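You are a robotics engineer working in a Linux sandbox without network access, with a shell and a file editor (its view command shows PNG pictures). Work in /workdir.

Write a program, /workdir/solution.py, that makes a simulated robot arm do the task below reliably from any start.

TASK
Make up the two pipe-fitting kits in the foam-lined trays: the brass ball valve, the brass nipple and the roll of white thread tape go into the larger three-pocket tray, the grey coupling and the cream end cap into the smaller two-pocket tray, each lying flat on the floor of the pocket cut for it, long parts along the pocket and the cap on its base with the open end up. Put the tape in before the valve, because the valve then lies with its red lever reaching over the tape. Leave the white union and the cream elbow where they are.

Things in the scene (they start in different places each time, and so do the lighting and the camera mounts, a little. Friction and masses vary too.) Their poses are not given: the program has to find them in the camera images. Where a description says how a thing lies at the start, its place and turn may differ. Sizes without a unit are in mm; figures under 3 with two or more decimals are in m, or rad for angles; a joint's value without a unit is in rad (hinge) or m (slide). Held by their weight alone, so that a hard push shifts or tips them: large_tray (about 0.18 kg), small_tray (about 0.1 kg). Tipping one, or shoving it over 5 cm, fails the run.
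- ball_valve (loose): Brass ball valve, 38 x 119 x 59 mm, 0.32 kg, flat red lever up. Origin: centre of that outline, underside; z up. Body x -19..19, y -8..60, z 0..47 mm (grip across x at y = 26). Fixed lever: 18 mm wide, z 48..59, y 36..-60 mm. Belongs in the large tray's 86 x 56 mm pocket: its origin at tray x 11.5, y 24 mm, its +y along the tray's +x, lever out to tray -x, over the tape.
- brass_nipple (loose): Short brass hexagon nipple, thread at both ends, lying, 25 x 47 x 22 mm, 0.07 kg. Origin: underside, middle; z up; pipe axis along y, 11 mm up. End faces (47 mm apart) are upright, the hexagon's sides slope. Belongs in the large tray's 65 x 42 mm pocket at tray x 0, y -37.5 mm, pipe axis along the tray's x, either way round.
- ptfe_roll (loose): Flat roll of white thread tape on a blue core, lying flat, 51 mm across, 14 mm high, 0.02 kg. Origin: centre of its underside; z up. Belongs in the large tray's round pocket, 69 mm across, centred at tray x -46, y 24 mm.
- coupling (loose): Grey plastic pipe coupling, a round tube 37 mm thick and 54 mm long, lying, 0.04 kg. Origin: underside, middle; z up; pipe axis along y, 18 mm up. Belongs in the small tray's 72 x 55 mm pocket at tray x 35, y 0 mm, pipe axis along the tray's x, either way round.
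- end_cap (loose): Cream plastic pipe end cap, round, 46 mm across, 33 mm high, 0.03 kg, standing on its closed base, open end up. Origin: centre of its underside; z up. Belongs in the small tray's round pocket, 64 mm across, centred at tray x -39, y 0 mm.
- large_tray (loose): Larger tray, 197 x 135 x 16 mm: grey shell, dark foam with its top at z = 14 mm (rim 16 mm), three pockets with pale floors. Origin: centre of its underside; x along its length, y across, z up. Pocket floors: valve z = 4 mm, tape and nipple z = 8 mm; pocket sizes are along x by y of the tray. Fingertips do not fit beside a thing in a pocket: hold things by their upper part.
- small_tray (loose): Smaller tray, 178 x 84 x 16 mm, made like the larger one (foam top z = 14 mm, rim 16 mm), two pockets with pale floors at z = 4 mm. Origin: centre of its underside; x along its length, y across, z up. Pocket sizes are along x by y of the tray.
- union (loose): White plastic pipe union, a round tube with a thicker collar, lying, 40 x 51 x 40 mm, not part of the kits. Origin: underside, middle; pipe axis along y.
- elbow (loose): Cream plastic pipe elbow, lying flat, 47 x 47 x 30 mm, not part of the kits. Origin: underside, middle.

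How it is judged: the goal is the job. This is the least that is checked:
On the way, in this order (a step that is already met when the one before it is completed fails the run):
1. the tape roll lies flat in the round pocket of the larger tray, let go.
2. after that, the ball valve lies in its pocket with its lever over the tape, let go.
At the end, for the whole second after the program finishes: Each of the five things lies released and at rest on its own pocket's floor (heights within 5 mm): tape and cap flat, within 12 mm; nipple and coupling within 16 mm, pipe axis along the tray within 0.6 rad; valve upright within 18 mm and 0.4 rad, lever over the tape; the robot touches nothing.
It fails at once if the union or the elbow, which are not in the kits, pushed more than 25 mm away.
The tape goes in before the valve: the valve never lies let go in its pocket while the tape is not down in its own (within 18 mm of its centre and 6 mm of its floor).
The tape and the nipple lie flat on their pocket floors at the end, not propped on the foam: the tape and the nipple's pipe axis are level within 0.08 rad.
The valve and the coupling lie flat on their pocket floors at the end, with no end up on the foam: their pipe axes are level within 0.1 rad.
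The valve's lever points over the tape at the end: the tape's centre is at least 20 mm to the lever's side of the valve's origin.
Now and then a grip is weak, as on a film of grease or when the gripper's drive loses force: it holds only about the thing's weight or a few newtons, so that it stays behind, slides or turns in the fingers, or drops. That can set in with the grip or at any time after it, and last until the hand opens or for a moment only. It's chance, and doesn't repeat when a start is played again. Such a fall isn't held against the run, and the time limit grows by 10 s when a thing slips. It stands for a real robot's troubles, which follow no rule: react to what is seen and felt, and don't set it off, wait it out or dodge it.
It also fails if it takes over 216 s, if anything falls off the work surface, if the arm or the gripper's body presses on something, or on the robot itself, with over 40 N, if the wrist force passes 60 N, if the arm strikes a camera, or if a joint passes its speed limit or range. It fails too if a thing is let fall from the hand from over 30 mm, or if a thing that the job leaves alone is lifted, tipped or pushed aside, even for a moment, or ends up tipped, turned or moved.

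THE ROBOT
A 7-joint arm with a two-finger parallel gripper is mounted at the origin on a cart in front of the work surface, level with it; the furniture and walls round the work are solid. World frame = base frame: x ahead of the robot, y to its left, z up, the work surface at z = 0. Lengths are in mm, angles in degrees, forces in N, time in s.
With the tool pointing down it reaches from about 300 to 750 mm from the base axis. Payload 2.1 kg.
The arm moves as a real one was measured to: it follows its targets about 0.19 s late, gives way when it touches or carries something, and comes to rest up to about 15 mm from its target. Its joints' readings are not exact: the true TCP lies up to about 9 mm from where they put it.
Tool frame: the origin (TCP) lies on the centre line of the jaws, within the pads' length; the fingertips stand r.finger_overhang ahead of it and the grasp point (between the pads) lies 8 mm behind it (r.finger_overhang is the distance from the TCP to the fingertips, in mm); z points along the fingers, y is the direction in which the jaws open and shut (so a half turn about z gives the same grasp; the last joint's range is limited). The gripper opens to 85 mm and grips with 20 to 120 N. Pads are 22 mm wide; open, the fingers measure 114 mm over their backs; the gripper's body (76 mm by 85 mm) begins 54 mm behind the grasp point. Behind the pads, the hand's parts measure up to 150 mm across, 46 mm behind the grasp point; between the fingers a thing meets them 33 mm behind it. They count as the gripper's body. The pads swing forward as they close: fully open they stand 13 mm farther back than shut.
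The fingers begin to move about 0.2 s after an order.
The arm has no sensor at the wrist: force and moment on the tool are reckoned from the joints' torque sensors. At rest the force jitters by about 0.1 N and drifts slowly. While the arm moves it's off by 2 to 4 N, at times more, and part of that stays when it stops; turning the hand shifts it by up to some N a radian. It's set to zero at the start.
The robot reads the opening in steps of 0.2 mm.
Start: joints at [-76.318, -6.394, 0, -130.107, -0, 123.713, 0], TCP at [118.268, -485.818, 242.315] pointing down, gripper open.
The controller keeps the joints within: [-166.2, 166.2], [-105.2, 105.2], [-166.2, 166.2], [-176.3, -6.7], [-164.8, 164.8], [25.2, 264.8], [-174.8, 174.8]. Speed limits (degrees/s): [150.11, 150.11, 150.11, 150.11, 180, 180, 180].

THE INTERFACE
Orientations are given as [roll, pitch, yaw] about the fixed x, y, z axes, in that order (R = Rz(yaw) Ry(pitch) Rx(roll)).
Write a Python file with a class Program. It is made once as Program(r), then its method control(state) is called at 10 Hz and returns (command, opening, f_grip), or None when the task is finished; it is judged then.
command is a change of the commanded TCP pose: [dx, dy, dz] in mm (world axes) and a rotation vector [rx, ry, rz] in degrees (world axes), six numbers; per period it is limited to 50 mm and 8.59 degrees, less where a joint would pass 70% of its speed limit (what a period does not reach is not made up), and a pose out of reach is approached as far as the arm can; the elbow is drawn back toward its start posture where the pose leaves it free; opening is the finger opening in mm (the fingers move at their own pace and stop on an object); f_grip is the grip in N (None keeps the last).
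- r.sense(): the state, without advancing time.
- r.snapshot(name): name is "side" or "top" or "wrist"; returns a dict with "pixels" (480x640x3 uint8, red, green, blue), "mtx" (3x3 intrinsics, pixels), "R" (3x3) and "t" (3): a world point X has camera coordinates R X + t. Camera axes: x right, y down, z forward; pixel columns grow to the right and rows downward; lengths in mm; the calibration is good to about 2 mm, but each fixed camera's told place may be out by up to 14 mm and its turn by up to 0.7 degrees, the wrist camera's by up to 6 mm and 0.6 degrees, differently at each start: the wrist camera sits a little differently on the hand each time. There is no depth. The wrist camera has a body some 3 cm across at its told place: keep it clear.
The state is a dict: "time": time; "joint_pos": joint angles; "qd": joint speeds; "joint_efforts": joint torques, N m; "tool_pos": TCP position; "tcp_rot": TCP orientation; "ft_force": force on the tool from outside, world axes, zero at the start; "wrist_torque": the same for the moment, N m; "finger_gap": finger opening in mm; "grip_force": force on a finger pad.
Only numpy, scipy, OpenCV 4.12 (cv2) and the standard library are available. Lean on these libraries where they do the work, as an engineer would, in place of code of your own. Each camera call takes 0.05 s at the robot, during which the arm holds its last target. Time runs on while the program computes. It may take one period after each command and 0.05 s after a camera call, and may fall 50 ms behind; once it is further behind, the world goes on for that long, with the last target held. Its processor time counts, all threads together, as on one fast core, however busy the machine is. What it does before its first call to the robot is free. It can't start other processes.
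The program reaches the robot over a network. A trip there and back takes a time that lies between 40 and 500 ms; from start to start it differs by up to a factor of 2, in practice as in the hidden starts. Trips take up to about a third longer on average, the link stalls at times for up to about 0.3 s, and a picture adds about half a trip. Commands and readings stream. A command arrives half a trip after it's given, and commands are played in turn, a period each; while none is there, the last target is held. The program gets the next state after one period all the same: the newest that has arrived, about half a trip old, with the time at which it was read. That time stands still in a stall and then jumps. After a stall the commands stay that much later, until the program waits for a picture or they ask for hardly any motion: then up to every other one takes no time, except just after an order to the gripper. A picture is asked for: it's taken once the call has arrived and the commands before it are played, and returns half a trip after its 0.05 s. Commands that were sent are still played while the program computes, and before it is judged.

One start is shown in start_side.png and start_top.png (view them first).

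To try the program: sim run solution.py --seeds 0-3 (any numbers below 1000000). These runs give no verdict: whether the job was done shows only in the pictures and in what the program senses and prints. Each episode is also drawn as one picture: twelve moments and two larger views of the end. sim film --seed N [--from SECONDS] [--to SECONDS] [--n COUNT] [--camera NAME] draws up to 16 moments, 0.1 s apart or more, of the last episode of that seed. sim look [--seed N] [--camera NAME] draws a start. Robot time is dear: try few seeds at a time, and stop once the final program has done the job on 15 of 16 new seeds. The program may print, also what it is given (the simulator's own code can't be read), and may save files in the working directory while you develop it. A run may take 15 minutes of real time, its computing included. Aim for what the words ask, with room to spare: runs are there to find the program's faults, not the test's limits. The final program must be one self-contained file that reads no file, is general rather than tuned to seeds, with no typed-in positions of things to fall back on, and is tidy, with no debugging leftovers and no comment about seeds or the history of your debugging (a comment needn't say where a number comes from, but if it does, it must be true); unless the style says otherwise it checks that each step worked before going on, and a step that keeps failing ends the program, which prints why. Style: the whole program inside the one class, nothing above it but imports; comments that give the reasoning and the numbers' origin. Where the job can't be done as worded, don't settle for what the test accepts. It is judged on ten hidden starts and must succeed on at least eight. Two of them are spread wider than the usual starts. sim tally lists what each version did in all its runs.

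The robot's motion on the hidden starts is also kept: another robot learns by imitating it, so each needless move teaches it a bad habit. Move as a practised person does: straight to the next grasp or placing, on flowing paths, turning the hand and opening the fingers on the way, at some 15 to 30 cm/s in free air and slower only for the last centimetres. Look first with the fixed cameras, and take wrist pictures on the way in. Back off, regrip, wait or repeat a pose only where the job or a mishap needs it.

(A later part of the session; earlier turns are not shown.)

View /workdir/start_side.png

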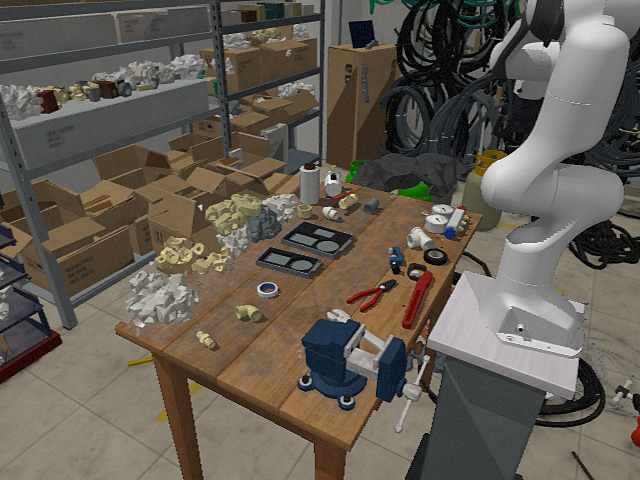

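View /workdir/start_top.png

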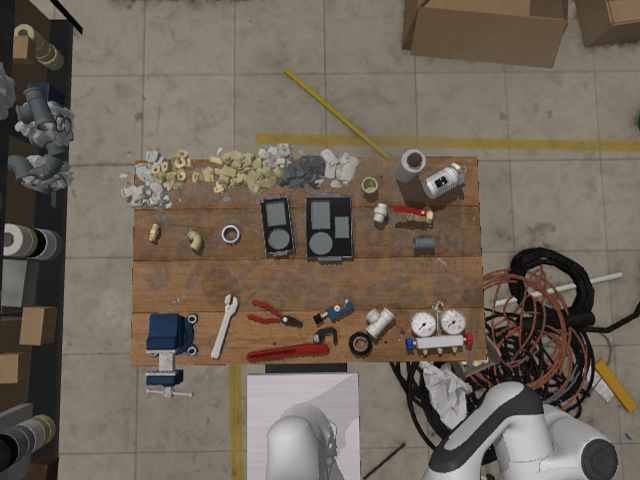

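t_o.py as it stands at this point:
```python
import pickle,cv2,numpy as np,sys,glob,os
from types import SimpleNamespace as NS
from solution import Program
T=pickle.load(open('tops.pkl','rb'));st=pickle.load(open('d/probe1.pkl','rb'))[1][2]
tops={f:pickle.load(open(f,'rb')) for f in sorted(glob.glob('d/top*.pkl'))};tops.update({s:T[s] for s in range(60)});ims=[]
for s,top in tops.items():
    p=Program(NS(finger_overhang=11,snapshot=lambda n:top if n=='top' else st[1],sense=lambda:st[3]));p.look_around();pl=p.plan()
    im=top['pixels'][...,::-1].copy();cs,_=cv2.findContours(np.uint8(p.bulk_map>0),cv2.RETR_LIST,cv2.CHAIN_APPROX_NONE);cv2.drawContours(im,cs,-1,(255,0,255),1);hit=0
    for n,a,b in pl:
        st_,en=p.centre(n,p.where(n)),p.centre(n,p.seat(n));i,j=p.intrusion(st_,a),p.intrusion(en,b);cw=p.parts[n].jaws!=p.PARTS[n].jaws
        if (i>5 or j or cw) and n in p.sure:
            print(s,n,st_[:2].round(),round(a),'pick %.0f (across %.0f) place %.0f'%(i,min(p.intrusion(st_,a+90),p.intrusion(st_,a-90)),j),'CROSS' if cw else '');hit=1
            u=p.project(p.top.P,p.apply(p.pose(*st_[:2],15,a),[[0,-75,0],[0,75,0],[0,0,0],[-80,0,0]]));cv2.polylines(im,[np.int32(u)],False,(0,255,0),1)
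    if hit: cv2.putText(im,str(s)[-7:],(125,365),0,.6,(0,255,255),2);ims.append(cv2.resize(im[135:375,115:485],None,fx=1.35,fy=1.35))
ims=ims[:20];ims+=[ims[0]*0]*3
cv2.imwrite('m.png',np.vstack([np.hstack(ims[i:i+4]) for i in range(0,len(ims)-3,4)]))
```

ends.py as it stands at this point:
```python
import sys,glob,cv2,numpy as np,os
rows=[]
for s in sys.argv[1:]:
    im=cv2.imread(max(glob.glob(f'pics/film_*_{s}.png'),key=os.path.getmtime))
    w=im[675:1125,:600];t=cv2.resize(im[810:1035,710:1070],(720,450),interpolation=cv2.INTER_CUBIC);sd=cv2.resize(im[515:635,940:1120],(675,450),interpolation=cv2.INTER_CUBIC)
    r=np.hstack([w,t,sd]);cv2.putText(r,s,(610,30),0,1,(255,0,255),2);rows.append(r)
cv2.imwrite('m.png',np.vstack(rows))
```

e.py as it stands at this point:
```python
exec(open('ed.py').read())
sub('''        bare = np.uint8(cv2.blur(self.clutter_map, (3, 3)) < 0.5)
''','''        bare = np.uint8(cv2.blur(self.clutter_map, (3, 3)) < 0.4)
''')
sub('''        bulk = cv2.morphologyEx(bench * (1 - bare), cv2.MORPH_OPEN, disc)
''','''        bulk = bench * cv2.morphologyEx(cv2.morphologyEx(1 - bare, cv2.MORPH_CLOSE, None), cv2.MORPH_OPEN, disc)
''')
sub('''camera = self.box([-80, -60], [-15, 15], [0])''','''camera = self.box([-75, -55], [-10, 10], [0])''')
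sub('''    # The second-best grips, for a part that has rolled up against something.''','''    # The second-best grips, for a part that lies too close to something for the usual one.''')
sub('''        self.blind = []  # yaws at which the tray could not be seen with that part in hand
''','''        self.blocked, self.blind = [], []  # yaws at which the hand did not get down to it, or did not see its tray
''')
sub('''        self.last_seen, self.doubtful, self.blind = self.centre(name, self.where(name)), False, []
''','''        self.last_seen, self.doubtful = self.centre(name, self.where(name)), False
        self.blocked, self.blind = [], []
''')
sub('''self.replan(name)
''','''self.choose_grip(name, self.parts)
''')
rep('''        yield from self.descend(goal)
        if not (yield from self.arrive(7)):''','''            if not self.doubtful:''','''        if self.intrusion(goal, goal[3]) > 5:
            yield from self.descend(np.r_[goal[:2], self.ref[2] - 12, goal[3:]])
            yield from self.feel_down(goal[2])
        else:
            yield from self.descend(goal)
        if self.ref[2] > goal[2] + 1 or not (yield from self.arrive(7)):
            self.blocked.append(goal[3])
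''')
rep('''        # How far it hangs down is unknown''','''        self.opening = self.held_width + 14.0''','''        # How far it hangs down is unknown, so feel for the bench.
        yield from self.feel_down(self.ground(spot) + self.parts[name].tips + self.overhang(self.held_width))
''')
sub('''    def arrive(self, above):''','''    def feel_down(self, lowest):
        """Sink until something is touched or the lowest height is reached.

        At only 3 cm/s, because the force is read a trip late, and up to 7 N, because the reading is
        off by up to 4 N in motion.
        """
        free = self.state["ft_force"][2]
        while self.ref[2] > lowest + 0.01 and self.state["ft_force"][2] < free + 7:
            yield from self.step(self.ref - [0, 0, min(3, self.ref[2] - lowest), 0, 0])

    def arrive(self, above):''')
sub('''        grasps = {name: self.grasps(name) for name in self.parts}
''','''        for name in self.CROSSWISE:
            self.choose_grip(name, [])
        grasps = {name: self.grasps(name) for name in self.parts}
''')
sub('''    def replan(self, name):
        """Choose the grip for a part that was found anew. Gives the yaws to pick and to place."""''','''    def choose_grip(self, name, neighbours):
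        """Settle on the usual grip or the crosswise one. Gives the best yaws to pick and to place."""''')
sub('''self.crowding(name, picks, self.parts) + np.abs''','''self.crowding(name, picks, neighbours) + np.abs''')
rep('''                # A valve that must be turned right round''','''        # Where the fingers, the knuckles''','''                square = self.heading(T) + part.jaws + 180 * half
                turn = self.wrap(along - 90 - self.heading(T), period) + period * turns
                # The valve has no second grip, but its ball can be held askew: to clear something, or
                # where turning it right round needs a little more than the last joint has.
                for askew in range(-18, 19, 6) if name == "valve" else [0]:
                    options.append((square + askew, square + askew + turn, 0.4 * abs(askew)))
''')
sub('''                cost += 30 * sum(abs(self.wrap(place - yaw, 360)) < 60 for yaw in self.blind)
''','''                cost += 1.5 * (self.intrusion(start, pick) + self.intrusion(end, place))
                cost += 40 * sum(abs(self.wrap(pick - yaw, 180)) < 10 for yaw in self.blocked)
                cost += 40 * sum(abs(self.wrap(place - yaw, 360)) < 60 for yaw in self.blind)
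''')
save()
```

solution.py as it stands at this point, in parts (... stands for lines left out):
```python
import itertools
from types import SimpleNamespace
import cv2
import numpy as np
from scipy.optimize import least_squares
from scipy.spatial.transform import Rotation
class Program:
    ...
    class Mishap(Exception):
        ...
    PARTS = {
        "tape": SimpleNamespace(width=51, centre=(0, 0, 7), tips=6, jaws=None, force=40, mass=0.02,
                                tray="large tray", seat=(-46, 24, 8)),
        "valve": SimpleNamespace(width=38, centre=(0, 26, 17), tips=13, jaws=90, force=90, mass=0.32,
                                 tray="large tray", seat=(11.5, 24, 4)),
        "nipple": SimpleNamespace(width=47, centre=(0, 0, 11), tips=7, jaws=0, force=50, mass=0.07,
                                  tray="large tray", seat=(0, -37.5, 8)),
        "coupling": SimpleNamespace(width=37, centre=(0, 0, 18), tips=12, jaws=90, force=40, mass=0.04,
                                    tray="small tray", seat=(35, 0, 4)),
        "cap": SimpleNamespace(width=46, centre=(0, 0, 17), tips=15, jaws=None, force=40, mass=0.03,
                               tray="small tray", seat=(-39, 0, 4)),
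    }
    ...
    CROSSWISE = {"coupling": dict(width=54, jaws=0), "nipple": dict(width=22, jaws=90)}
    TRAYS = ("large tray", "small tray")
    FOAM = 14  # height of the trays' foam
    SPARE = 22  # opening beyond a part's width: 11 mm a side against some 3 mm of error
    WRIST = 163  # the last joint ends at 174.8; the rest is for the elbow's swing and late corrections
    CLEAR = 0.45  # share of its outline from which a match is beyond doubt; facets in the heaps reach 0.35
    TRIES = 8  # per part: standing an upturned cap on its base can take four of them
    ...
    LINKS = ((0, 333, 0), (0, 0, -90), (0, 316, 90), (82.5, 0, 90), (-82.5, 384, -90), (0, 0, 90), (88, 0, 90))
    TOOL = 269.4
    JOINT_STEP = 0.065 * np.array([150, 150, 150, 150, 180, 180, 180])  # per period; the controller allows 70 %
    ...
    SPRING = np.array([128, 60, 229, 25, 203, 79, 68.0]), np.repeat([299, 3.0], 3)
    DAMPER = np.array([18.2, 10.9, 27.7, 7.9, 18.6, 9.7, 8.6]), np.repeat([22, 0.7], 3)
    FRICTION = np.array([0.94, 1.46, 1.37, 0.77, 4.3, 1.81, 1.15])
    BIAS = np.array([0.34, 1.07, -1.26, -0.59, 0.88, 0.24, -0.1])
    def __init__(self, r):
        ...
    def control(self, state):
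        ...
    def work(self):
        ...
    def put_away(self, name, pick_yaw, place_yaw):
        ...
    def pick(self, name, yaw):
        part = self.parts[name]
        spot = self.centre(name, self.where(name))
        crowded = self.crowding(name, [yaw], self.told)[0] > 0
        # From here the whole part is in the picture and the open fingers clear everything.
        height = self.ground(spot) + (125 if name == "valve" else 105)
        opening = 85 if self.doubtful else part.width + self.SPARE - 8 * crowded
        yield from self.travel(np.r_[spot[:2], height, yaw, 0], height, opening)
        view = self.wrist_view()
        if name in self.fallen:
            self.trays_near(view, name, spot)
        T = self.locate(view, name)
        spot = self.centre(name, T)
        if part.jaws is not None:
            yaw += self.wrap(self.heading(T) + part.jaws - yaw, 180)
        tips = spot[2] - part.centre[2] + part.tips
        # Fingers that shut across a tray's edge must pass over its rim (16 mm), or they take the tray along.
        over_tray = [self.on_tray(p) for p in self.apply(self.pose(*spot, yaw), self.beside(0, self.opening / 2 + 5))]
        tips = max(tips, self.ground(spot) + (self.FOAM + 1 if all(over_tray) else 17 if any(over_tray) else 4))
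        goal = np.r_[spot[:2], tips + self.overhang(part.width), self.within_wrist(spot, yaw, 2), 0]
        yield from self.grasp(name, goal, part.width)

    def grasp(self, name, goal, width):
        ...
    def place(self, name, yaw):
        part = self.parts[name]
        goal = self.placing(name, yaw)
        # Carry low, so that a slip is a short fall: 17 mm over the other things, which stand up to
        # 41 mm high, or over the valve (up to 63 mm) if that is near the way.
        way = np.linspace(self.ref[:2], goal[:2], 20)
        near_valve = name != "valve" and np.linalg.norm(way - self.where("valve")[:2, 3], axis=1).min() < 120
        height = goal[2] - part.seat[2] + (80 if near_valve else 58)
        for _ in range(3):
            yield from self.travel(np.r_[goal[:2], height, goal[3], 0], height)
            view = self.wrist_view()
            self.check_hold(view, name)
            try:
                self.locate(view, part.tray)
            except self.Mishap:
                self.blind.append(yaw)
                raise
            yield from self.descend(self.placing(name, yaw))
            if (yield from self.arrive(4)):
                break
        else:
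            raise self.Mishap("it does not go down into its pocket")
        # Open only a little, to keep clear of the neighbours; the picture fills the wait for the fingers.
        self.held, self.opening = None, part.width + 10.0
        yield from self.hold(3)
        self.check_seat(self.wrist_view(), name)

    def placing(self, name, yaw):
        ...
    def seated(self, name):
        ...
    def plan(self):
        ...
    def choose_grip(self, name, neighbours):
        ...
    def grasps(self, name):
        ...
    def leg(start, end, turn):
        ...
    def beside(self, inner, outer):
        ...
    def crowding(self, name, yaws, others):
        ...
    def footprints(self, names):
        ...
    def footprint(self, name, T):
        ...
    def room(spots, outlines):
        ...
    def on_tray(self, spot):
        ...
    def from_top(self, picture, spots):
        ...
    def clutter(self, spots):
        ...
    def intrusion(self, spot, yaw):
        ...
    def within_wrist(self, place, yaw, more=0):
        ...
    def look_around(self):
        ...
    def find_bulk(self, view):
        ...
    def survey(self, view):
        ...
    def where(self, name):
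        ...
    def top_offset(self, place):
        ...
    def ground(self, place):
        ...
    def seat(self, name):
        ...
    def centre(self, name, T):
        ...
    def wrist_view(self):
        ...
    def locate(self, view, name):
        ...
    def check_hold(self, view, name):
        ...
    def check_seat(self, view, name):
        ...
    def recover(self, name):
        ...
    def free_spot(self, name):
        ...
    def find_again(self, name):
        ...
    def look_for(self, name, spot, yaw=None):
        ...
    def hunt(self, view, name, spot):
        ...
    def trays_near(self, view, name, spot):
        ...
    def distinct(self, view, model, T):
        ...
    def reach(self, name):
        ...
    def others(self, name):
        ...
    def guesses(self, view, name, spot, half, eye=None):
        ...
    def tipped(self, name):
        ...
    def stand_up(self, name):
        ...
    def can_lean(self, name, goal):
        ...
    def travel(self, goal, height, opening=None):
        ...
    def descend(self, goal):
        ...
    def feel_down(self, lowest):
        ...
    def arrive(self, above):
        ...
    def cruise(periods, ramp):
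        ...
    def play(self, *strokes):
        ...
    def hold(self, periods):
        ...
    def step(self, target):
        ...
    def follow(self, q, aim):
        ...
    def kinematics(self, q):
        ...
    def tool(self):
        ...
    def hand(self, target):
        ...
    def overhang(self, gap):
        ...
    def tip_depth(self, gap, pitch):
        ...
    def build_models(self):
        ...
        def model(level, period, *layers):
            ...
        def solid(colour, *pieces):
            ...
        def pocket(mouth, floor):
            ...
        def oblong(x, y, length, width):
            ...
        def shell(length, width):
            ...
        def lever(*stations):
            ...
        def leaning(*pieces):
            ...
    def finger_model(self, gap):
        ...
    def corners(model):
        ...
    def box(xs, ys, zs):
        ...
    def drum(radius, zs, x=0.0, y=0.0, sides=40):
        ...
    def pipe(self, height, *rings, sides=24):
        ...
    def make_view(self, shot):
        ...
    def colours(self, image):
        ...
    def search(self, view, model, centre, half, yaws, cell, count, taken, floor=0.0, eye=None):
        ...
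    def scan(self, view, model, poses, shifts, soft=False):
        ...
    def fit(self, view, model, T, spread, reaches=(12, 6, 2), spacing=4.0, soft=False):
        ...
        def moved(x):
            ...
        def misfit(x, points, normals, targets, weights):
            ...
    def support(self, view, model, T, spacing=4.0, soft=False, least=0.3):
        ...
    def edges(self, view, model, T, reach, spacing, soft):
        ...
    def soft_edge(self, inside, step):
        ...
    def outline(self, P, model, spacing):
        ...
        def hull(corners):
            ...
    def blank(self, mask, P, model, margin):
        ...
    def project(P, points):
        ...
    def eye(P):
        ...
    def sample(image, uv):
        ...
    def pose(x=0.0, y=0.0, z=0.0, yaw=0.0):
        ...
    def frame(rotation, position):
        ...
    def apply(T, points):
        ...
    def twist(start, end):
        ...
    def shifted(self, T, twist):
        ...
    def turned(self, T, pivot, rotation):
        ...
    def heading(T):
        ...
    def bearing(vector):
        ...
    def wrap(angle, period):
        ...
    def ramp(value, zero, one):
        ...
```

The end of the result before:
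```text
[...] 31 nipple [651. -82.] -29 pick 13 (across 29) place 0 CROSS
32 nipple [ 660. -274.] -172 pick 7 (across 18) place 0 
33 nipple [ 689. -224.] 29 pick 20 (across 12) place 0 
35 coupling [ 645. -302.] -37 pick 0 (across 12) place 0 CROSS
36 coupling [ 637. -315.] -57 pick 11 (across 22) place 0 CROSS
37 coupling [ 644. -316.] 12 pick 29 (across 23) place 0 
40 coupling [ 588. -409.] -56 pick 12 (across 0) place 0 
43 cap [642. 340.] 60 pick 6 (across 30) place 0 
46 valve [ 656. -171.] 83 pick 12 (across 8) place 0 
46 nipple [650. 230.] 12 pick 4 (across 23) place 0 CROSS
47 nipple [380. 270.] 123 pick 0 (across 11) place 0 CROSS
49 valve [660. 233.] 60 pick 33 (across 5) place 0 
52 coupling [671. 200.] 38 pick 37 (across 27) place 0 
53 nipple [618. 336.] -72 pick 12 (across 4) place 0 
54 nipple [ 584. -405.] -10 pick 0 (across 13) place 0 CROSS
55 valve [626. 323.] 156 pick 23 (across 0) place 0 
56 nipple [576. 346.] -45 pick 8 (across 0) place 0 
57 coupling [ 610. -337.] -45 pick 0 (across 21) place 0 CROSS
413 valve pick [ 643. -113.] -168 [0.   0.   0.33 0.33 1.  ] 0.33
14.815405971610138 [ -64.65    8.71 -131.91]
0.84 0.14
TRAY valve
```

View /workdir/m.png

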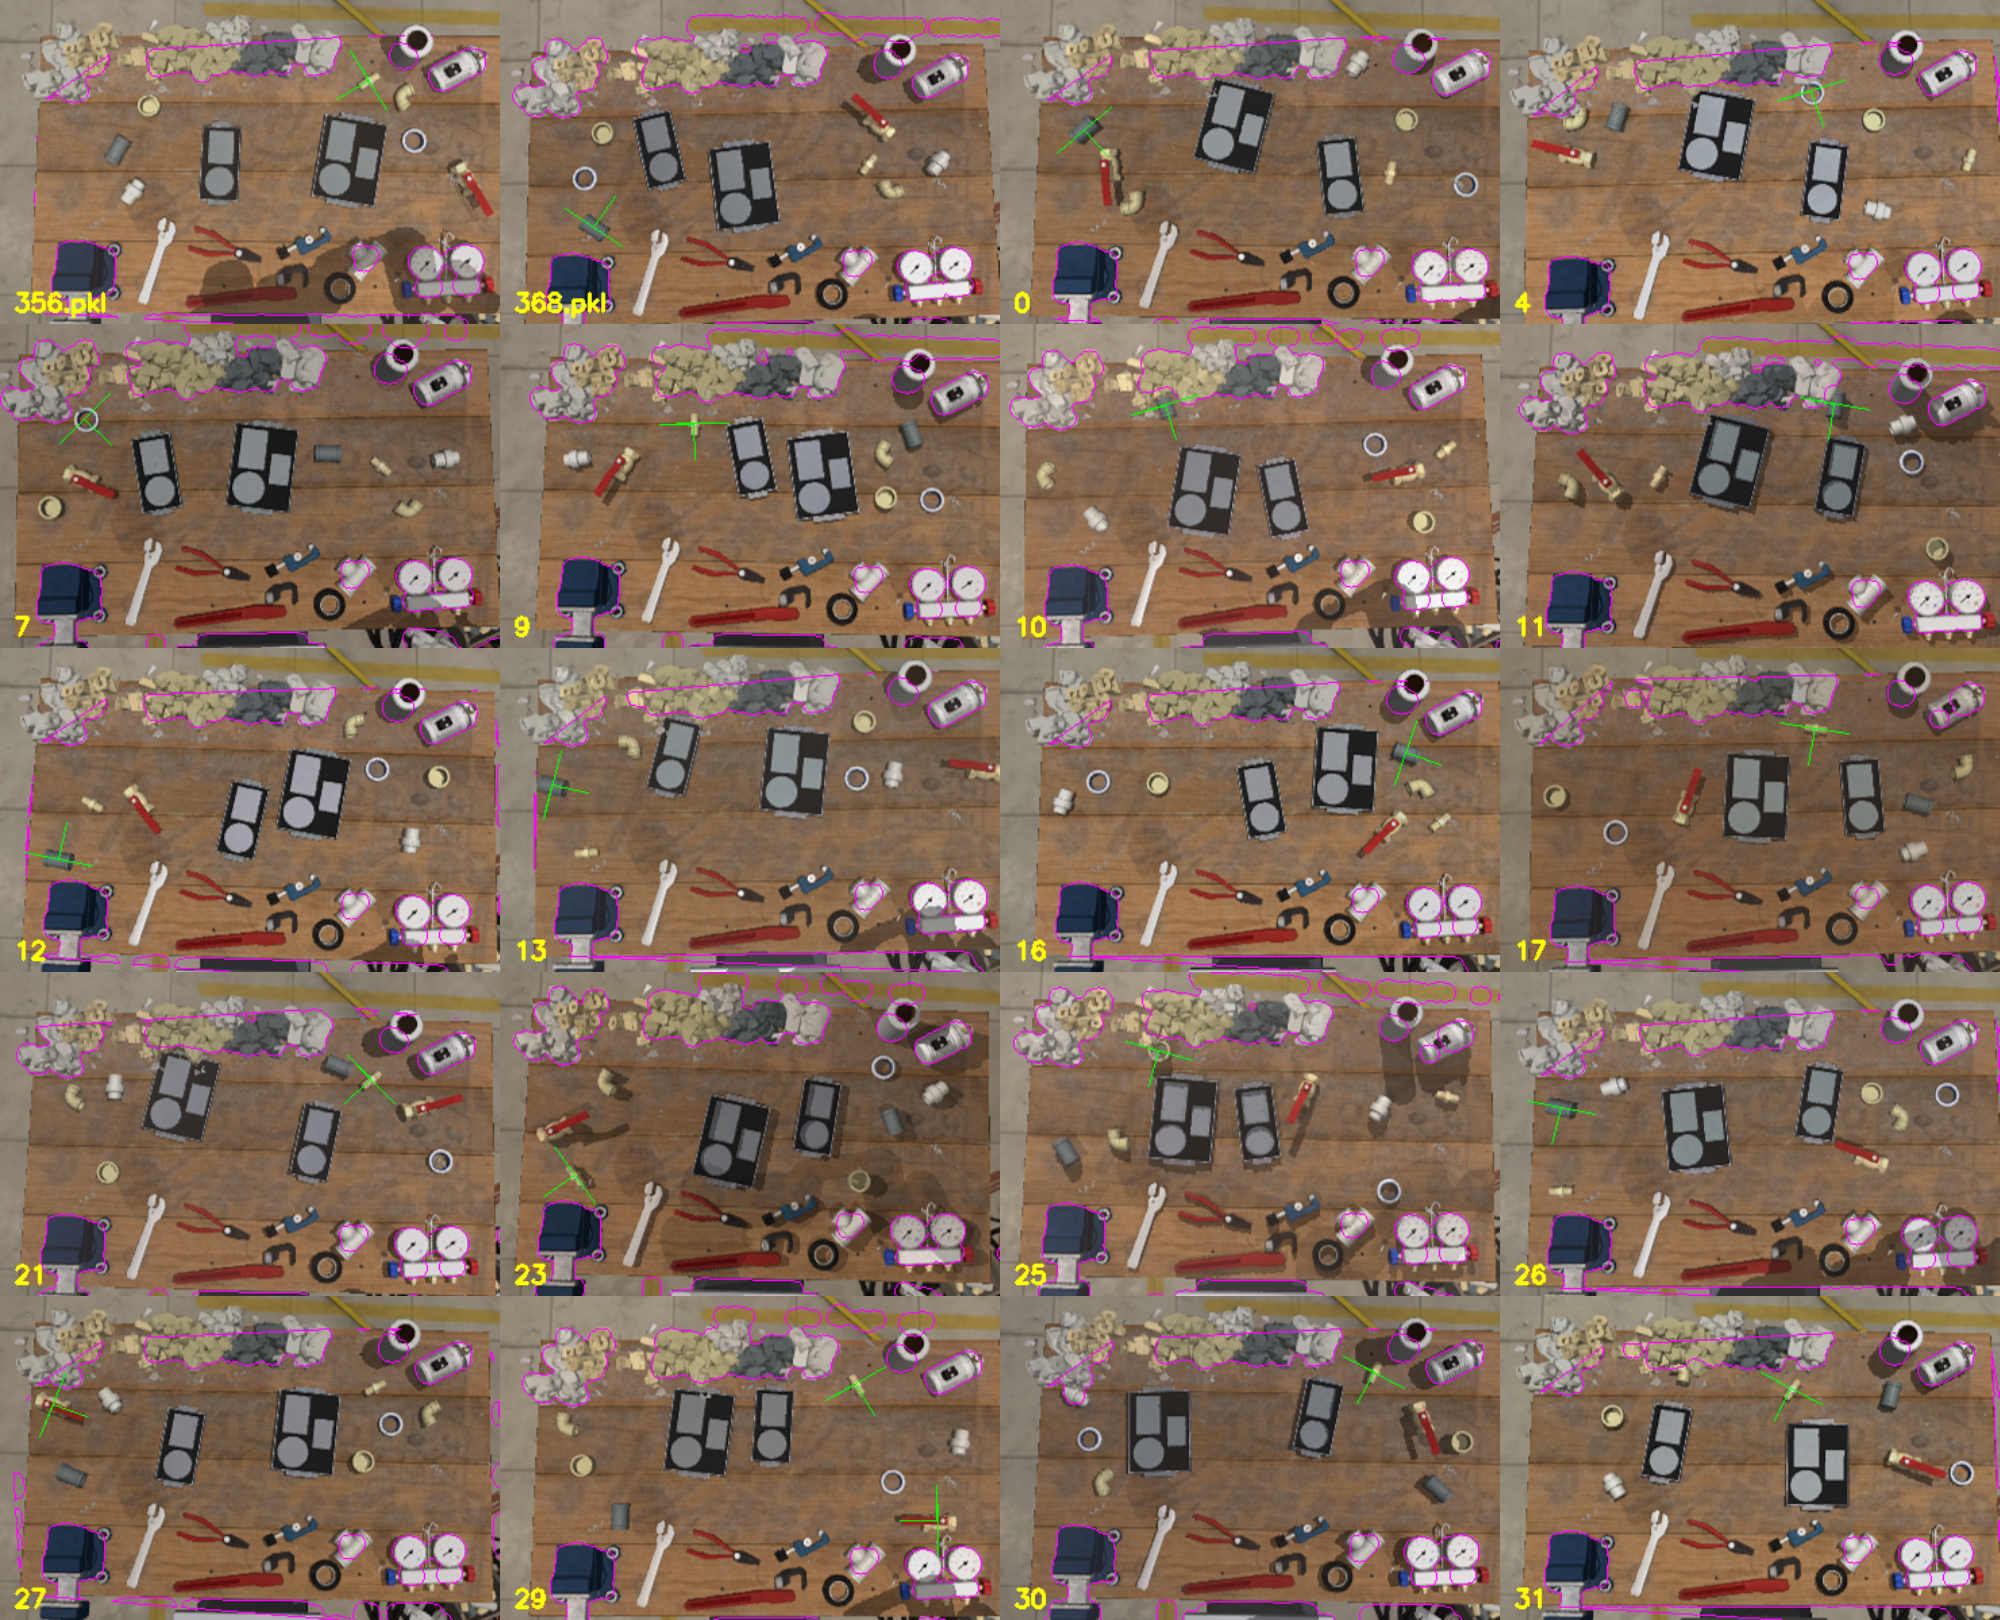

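```bash
cd /workdir && cat > e.py <<'E'
exec(open('ed.py').read())
sub('''        bulk = bench * cv2.morphologyEx(cv2.morphologyEx(1 - bare, cv2.MORPH_CLOSE, None), cv2.MORPH_OPEN, disc)
''','''        bulk = cv2.morphologyEx(cv2.morphologyEx(1 - bare, cv2.MORPH_CLOSE, None), cv2.MORPH_OPEN, disc)
        bulk *= cv2.erode(bench, None, iterations=4)  # the floor around is no obstacle
''')
sub('''        part = self.parts[name]
        spot = self.centre(name, self.where(name))
        crowded''','''        part, expected = self.parts[name], self.where(name)
        spot = self.centre(name, expected)
        crowded''')
sub('''yaw += self.wrap(self.heading(T) + part.jaws - yaw, 180)''','''yaw += self.wrap(self.heading(T) - self.heading(expected), 180)''')
sub('''        if self.intrusion(goal, goal[3]) > 5:
''','''        if self.intrusion(goal, goal[3]) > 5:  # the hand may land on something
''')
save()
E
python3 e.py; python3 t_o.py | wc -l; sim run dev.py --seeds 508,504,33 2>&1 | grep -v "drawn\|tray\|tape\|find cap\|hold cap"; python3 ends.py 508 504 33
```

View /workdir/m.png

```text
37
seed 508: ran (53.59 s, 1.0 s of it while the program computed)
  peaks (forces smoothed over 0.04 s; joint_speed as a share of its limit): {'wrist_N': 12.02, 'joint_speed': 0.42}
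  printed:
    4.4 #2 find nipple [ 676.7 -240.4   -1.9] d [ 23.4 -18.7  -1.9   0.    0.    2.3] q 0.88
    8.5 #3 hold nipple [-2.4  0.1 15.8] d [-3.5  0.1 -2.   0.  -4.   0. ] q 0.80
    10.6 #4 seat nipple [ 496.8 -232.7    7.8] d [  -0.7   -1.     2.7   -6.3   -3.2 -179.5] q 0.72
    27.1 #10 find valve [ 440.2 -453.    -2.2] d [-3.1  0.2  0.   0.   0.  -1. ] q 0.87
    31.5 #11 hold valve [-25.9   0.8  23.2] d [ 0.5  0.7  0.8 -1.7  0.   0.6] q 0.81
    33.6 #12 seat valve [ 519.8 -177.5    0.9] d [-0.3 -1.5 -1.  -1.4  0.   1.2] q 0.61
    36.8 #13 find coupling [530.8 303.8  -1.9] d [9.1 4.5 0.  0.  0.  0.7] q 0.94
    40.9 #14 hold coupling [-1.8  0.4 21.1] d [-1.7  0.4 -0.4 -1.4 -0.  -0. ] q 0.76
    43.0 #15 seat coupling [536.   83.2   2.8] d [   0.3    1.3    0.9    0.4    1.2 -179. ] q 0.61
    51.3 #18 seat cap [463.1  84.4   3.3] d [ 1.3 -1.7  1.4 -0.6 -0.1 91.3] q 0.81
    Both kits are made up.
    d/run2275725.pkl
seed 504: ran (56.6 s, 1.06 s of it while the program computed)
  peaks (forces smoothed over 0.04 s; joint_speed as a share of its limit): {'wrist_N': 16.33, 'joint_speed': 0.39}
  printed:
    4.8 #2 find nipple [ 508.8 -261.4   -1.3] d [-4.7 -7.2 -1.3  0.   0.  -4.2] q 0.87
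    9.8 #3 hold nipple [-0.7  0.6 21.1] d [-1.   0.7  5.8 -0.5  0.   0. ] q 0.72
    12.4 #4 seat nipple [477.3 -25.3   6.9] d [   1.4   -1.     0.7    2.4    0.1 -179.1] q 0.70
    26.1 #8 find valve [ 609.4 -270.3   -1.5] d [-2.  -1.8  0.1  0.   0.   0.6] q 0.83
    31.9 #9 hold valve [-28.2  -0.7  22.7] d [-1.3 -0.5  1.1  0.2  1.6  0.3] q 0.79
    34.5 #10 seat valve [482.2  38.8   1.9] d [-0.   1.2 -0.6 -0.5 -1.6 -0.1] q 0.75
    38.1 #11 find coupling [393.4 337.   -1.3] d [3.1 2.2 0.4 0.  0.  0.3] q 0.87
    42.7 #12 hold coupling [ 0.5  0.2 19.4] d [ 0.5  0.2 -0.3 -0.6  0.  -0. ] q 0.75
    45.2 #13 seat coupling [592.9 202.    3.2] d [  -0.3   -0.4    0.6    1.2    0.6 -179.5] q 0.71
    54.1 #16 seat cap [521.2 186.7   3.2] d [ 0.6  0.1  0.8 -1.3 -0.2 49.4] q 0.89
    Both kits are made up.
    d/run2275598.pkl
seed 33: ran (61.78 s, 1.77 s of it while the program computed)
  peaks (forces smoothed over 0.04 s; joint_speed as a share of its limit): {'wrist_N': 12.98, 'joint_speed': 0.41}
  printed:
    6.1 #2 find coupling [557.1 348.8  -2.7] d [ 5.1 -7.2 -2.7  0.   0.   2.1] q 0.91
    10.3 #3 hold coupling [-0.7  0.6 21.1] d [-1.2  0.6 -0.2 -1.9 -0.  -0. ] q 0.61
    12.3 #4 seat coupling [562.8  89.    2.4] d [ -0.1  -2.2   0.6   0.3   3.  179.8] q 0.55
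    23.7 #8 find valve [ 445.8 -362.1   -1.3] d [-5.  -0.6 -0.   0.   0.  -0.2] q 0.81
    28.1 #9 hold valve [-28.4   0.2  25.5] d [-2.2  0.5  3.  -1.7 -0.6  0.8] q 0.76
    30.0 #10 seat valve [ 551.  -116.7    0.5] d [-1.3  0.7 -2.  -0.7 -0.2 -0.1] q 0.75
    31.9 #11 find nipple [ 683.8 -232.3   -1.2] d [-0.9 -0.8  0.3  0.   0.   1.7] q 0.78
       arrive False 2.2 s [-2.5  6.2  0.1] [ 683.8 -232.3   14.3   33.8    0. ]
    37.4 s, nipple: the fingers did not get down beside it.
    39.7 #12 hunt nipple [ 685.9 -233.1   -2. ] d [  1.2  -1.7  -2.   -1.2 -12.8  33. ] q 0.91
    42.0 #13 find nipple [ 682.8 -232.5   -3.2] d [-3.1  0.6 -1.2  1.9 14.6  0.9] q 0.86
    48.2 #14 hold nipple [-3.7 -0.4 14.6] d [-3.4 -0.2 -3.4  1.6 -0.7 -0. ] q 0.89
    50.3 #15 seat nipple [ 531.4 -177.3    7.5] d [ -0.4   0.3   1.4   7.1   4.9 179.3] q 0.78
    59.5 #18 seat cap [489.1  90.8   2.9] d [ -0.4  -0.7   0.7  -1.2  -0.2 112.1] q 0.84
    Both kits are made up.
    d/run2275719.pkl
3 run
```

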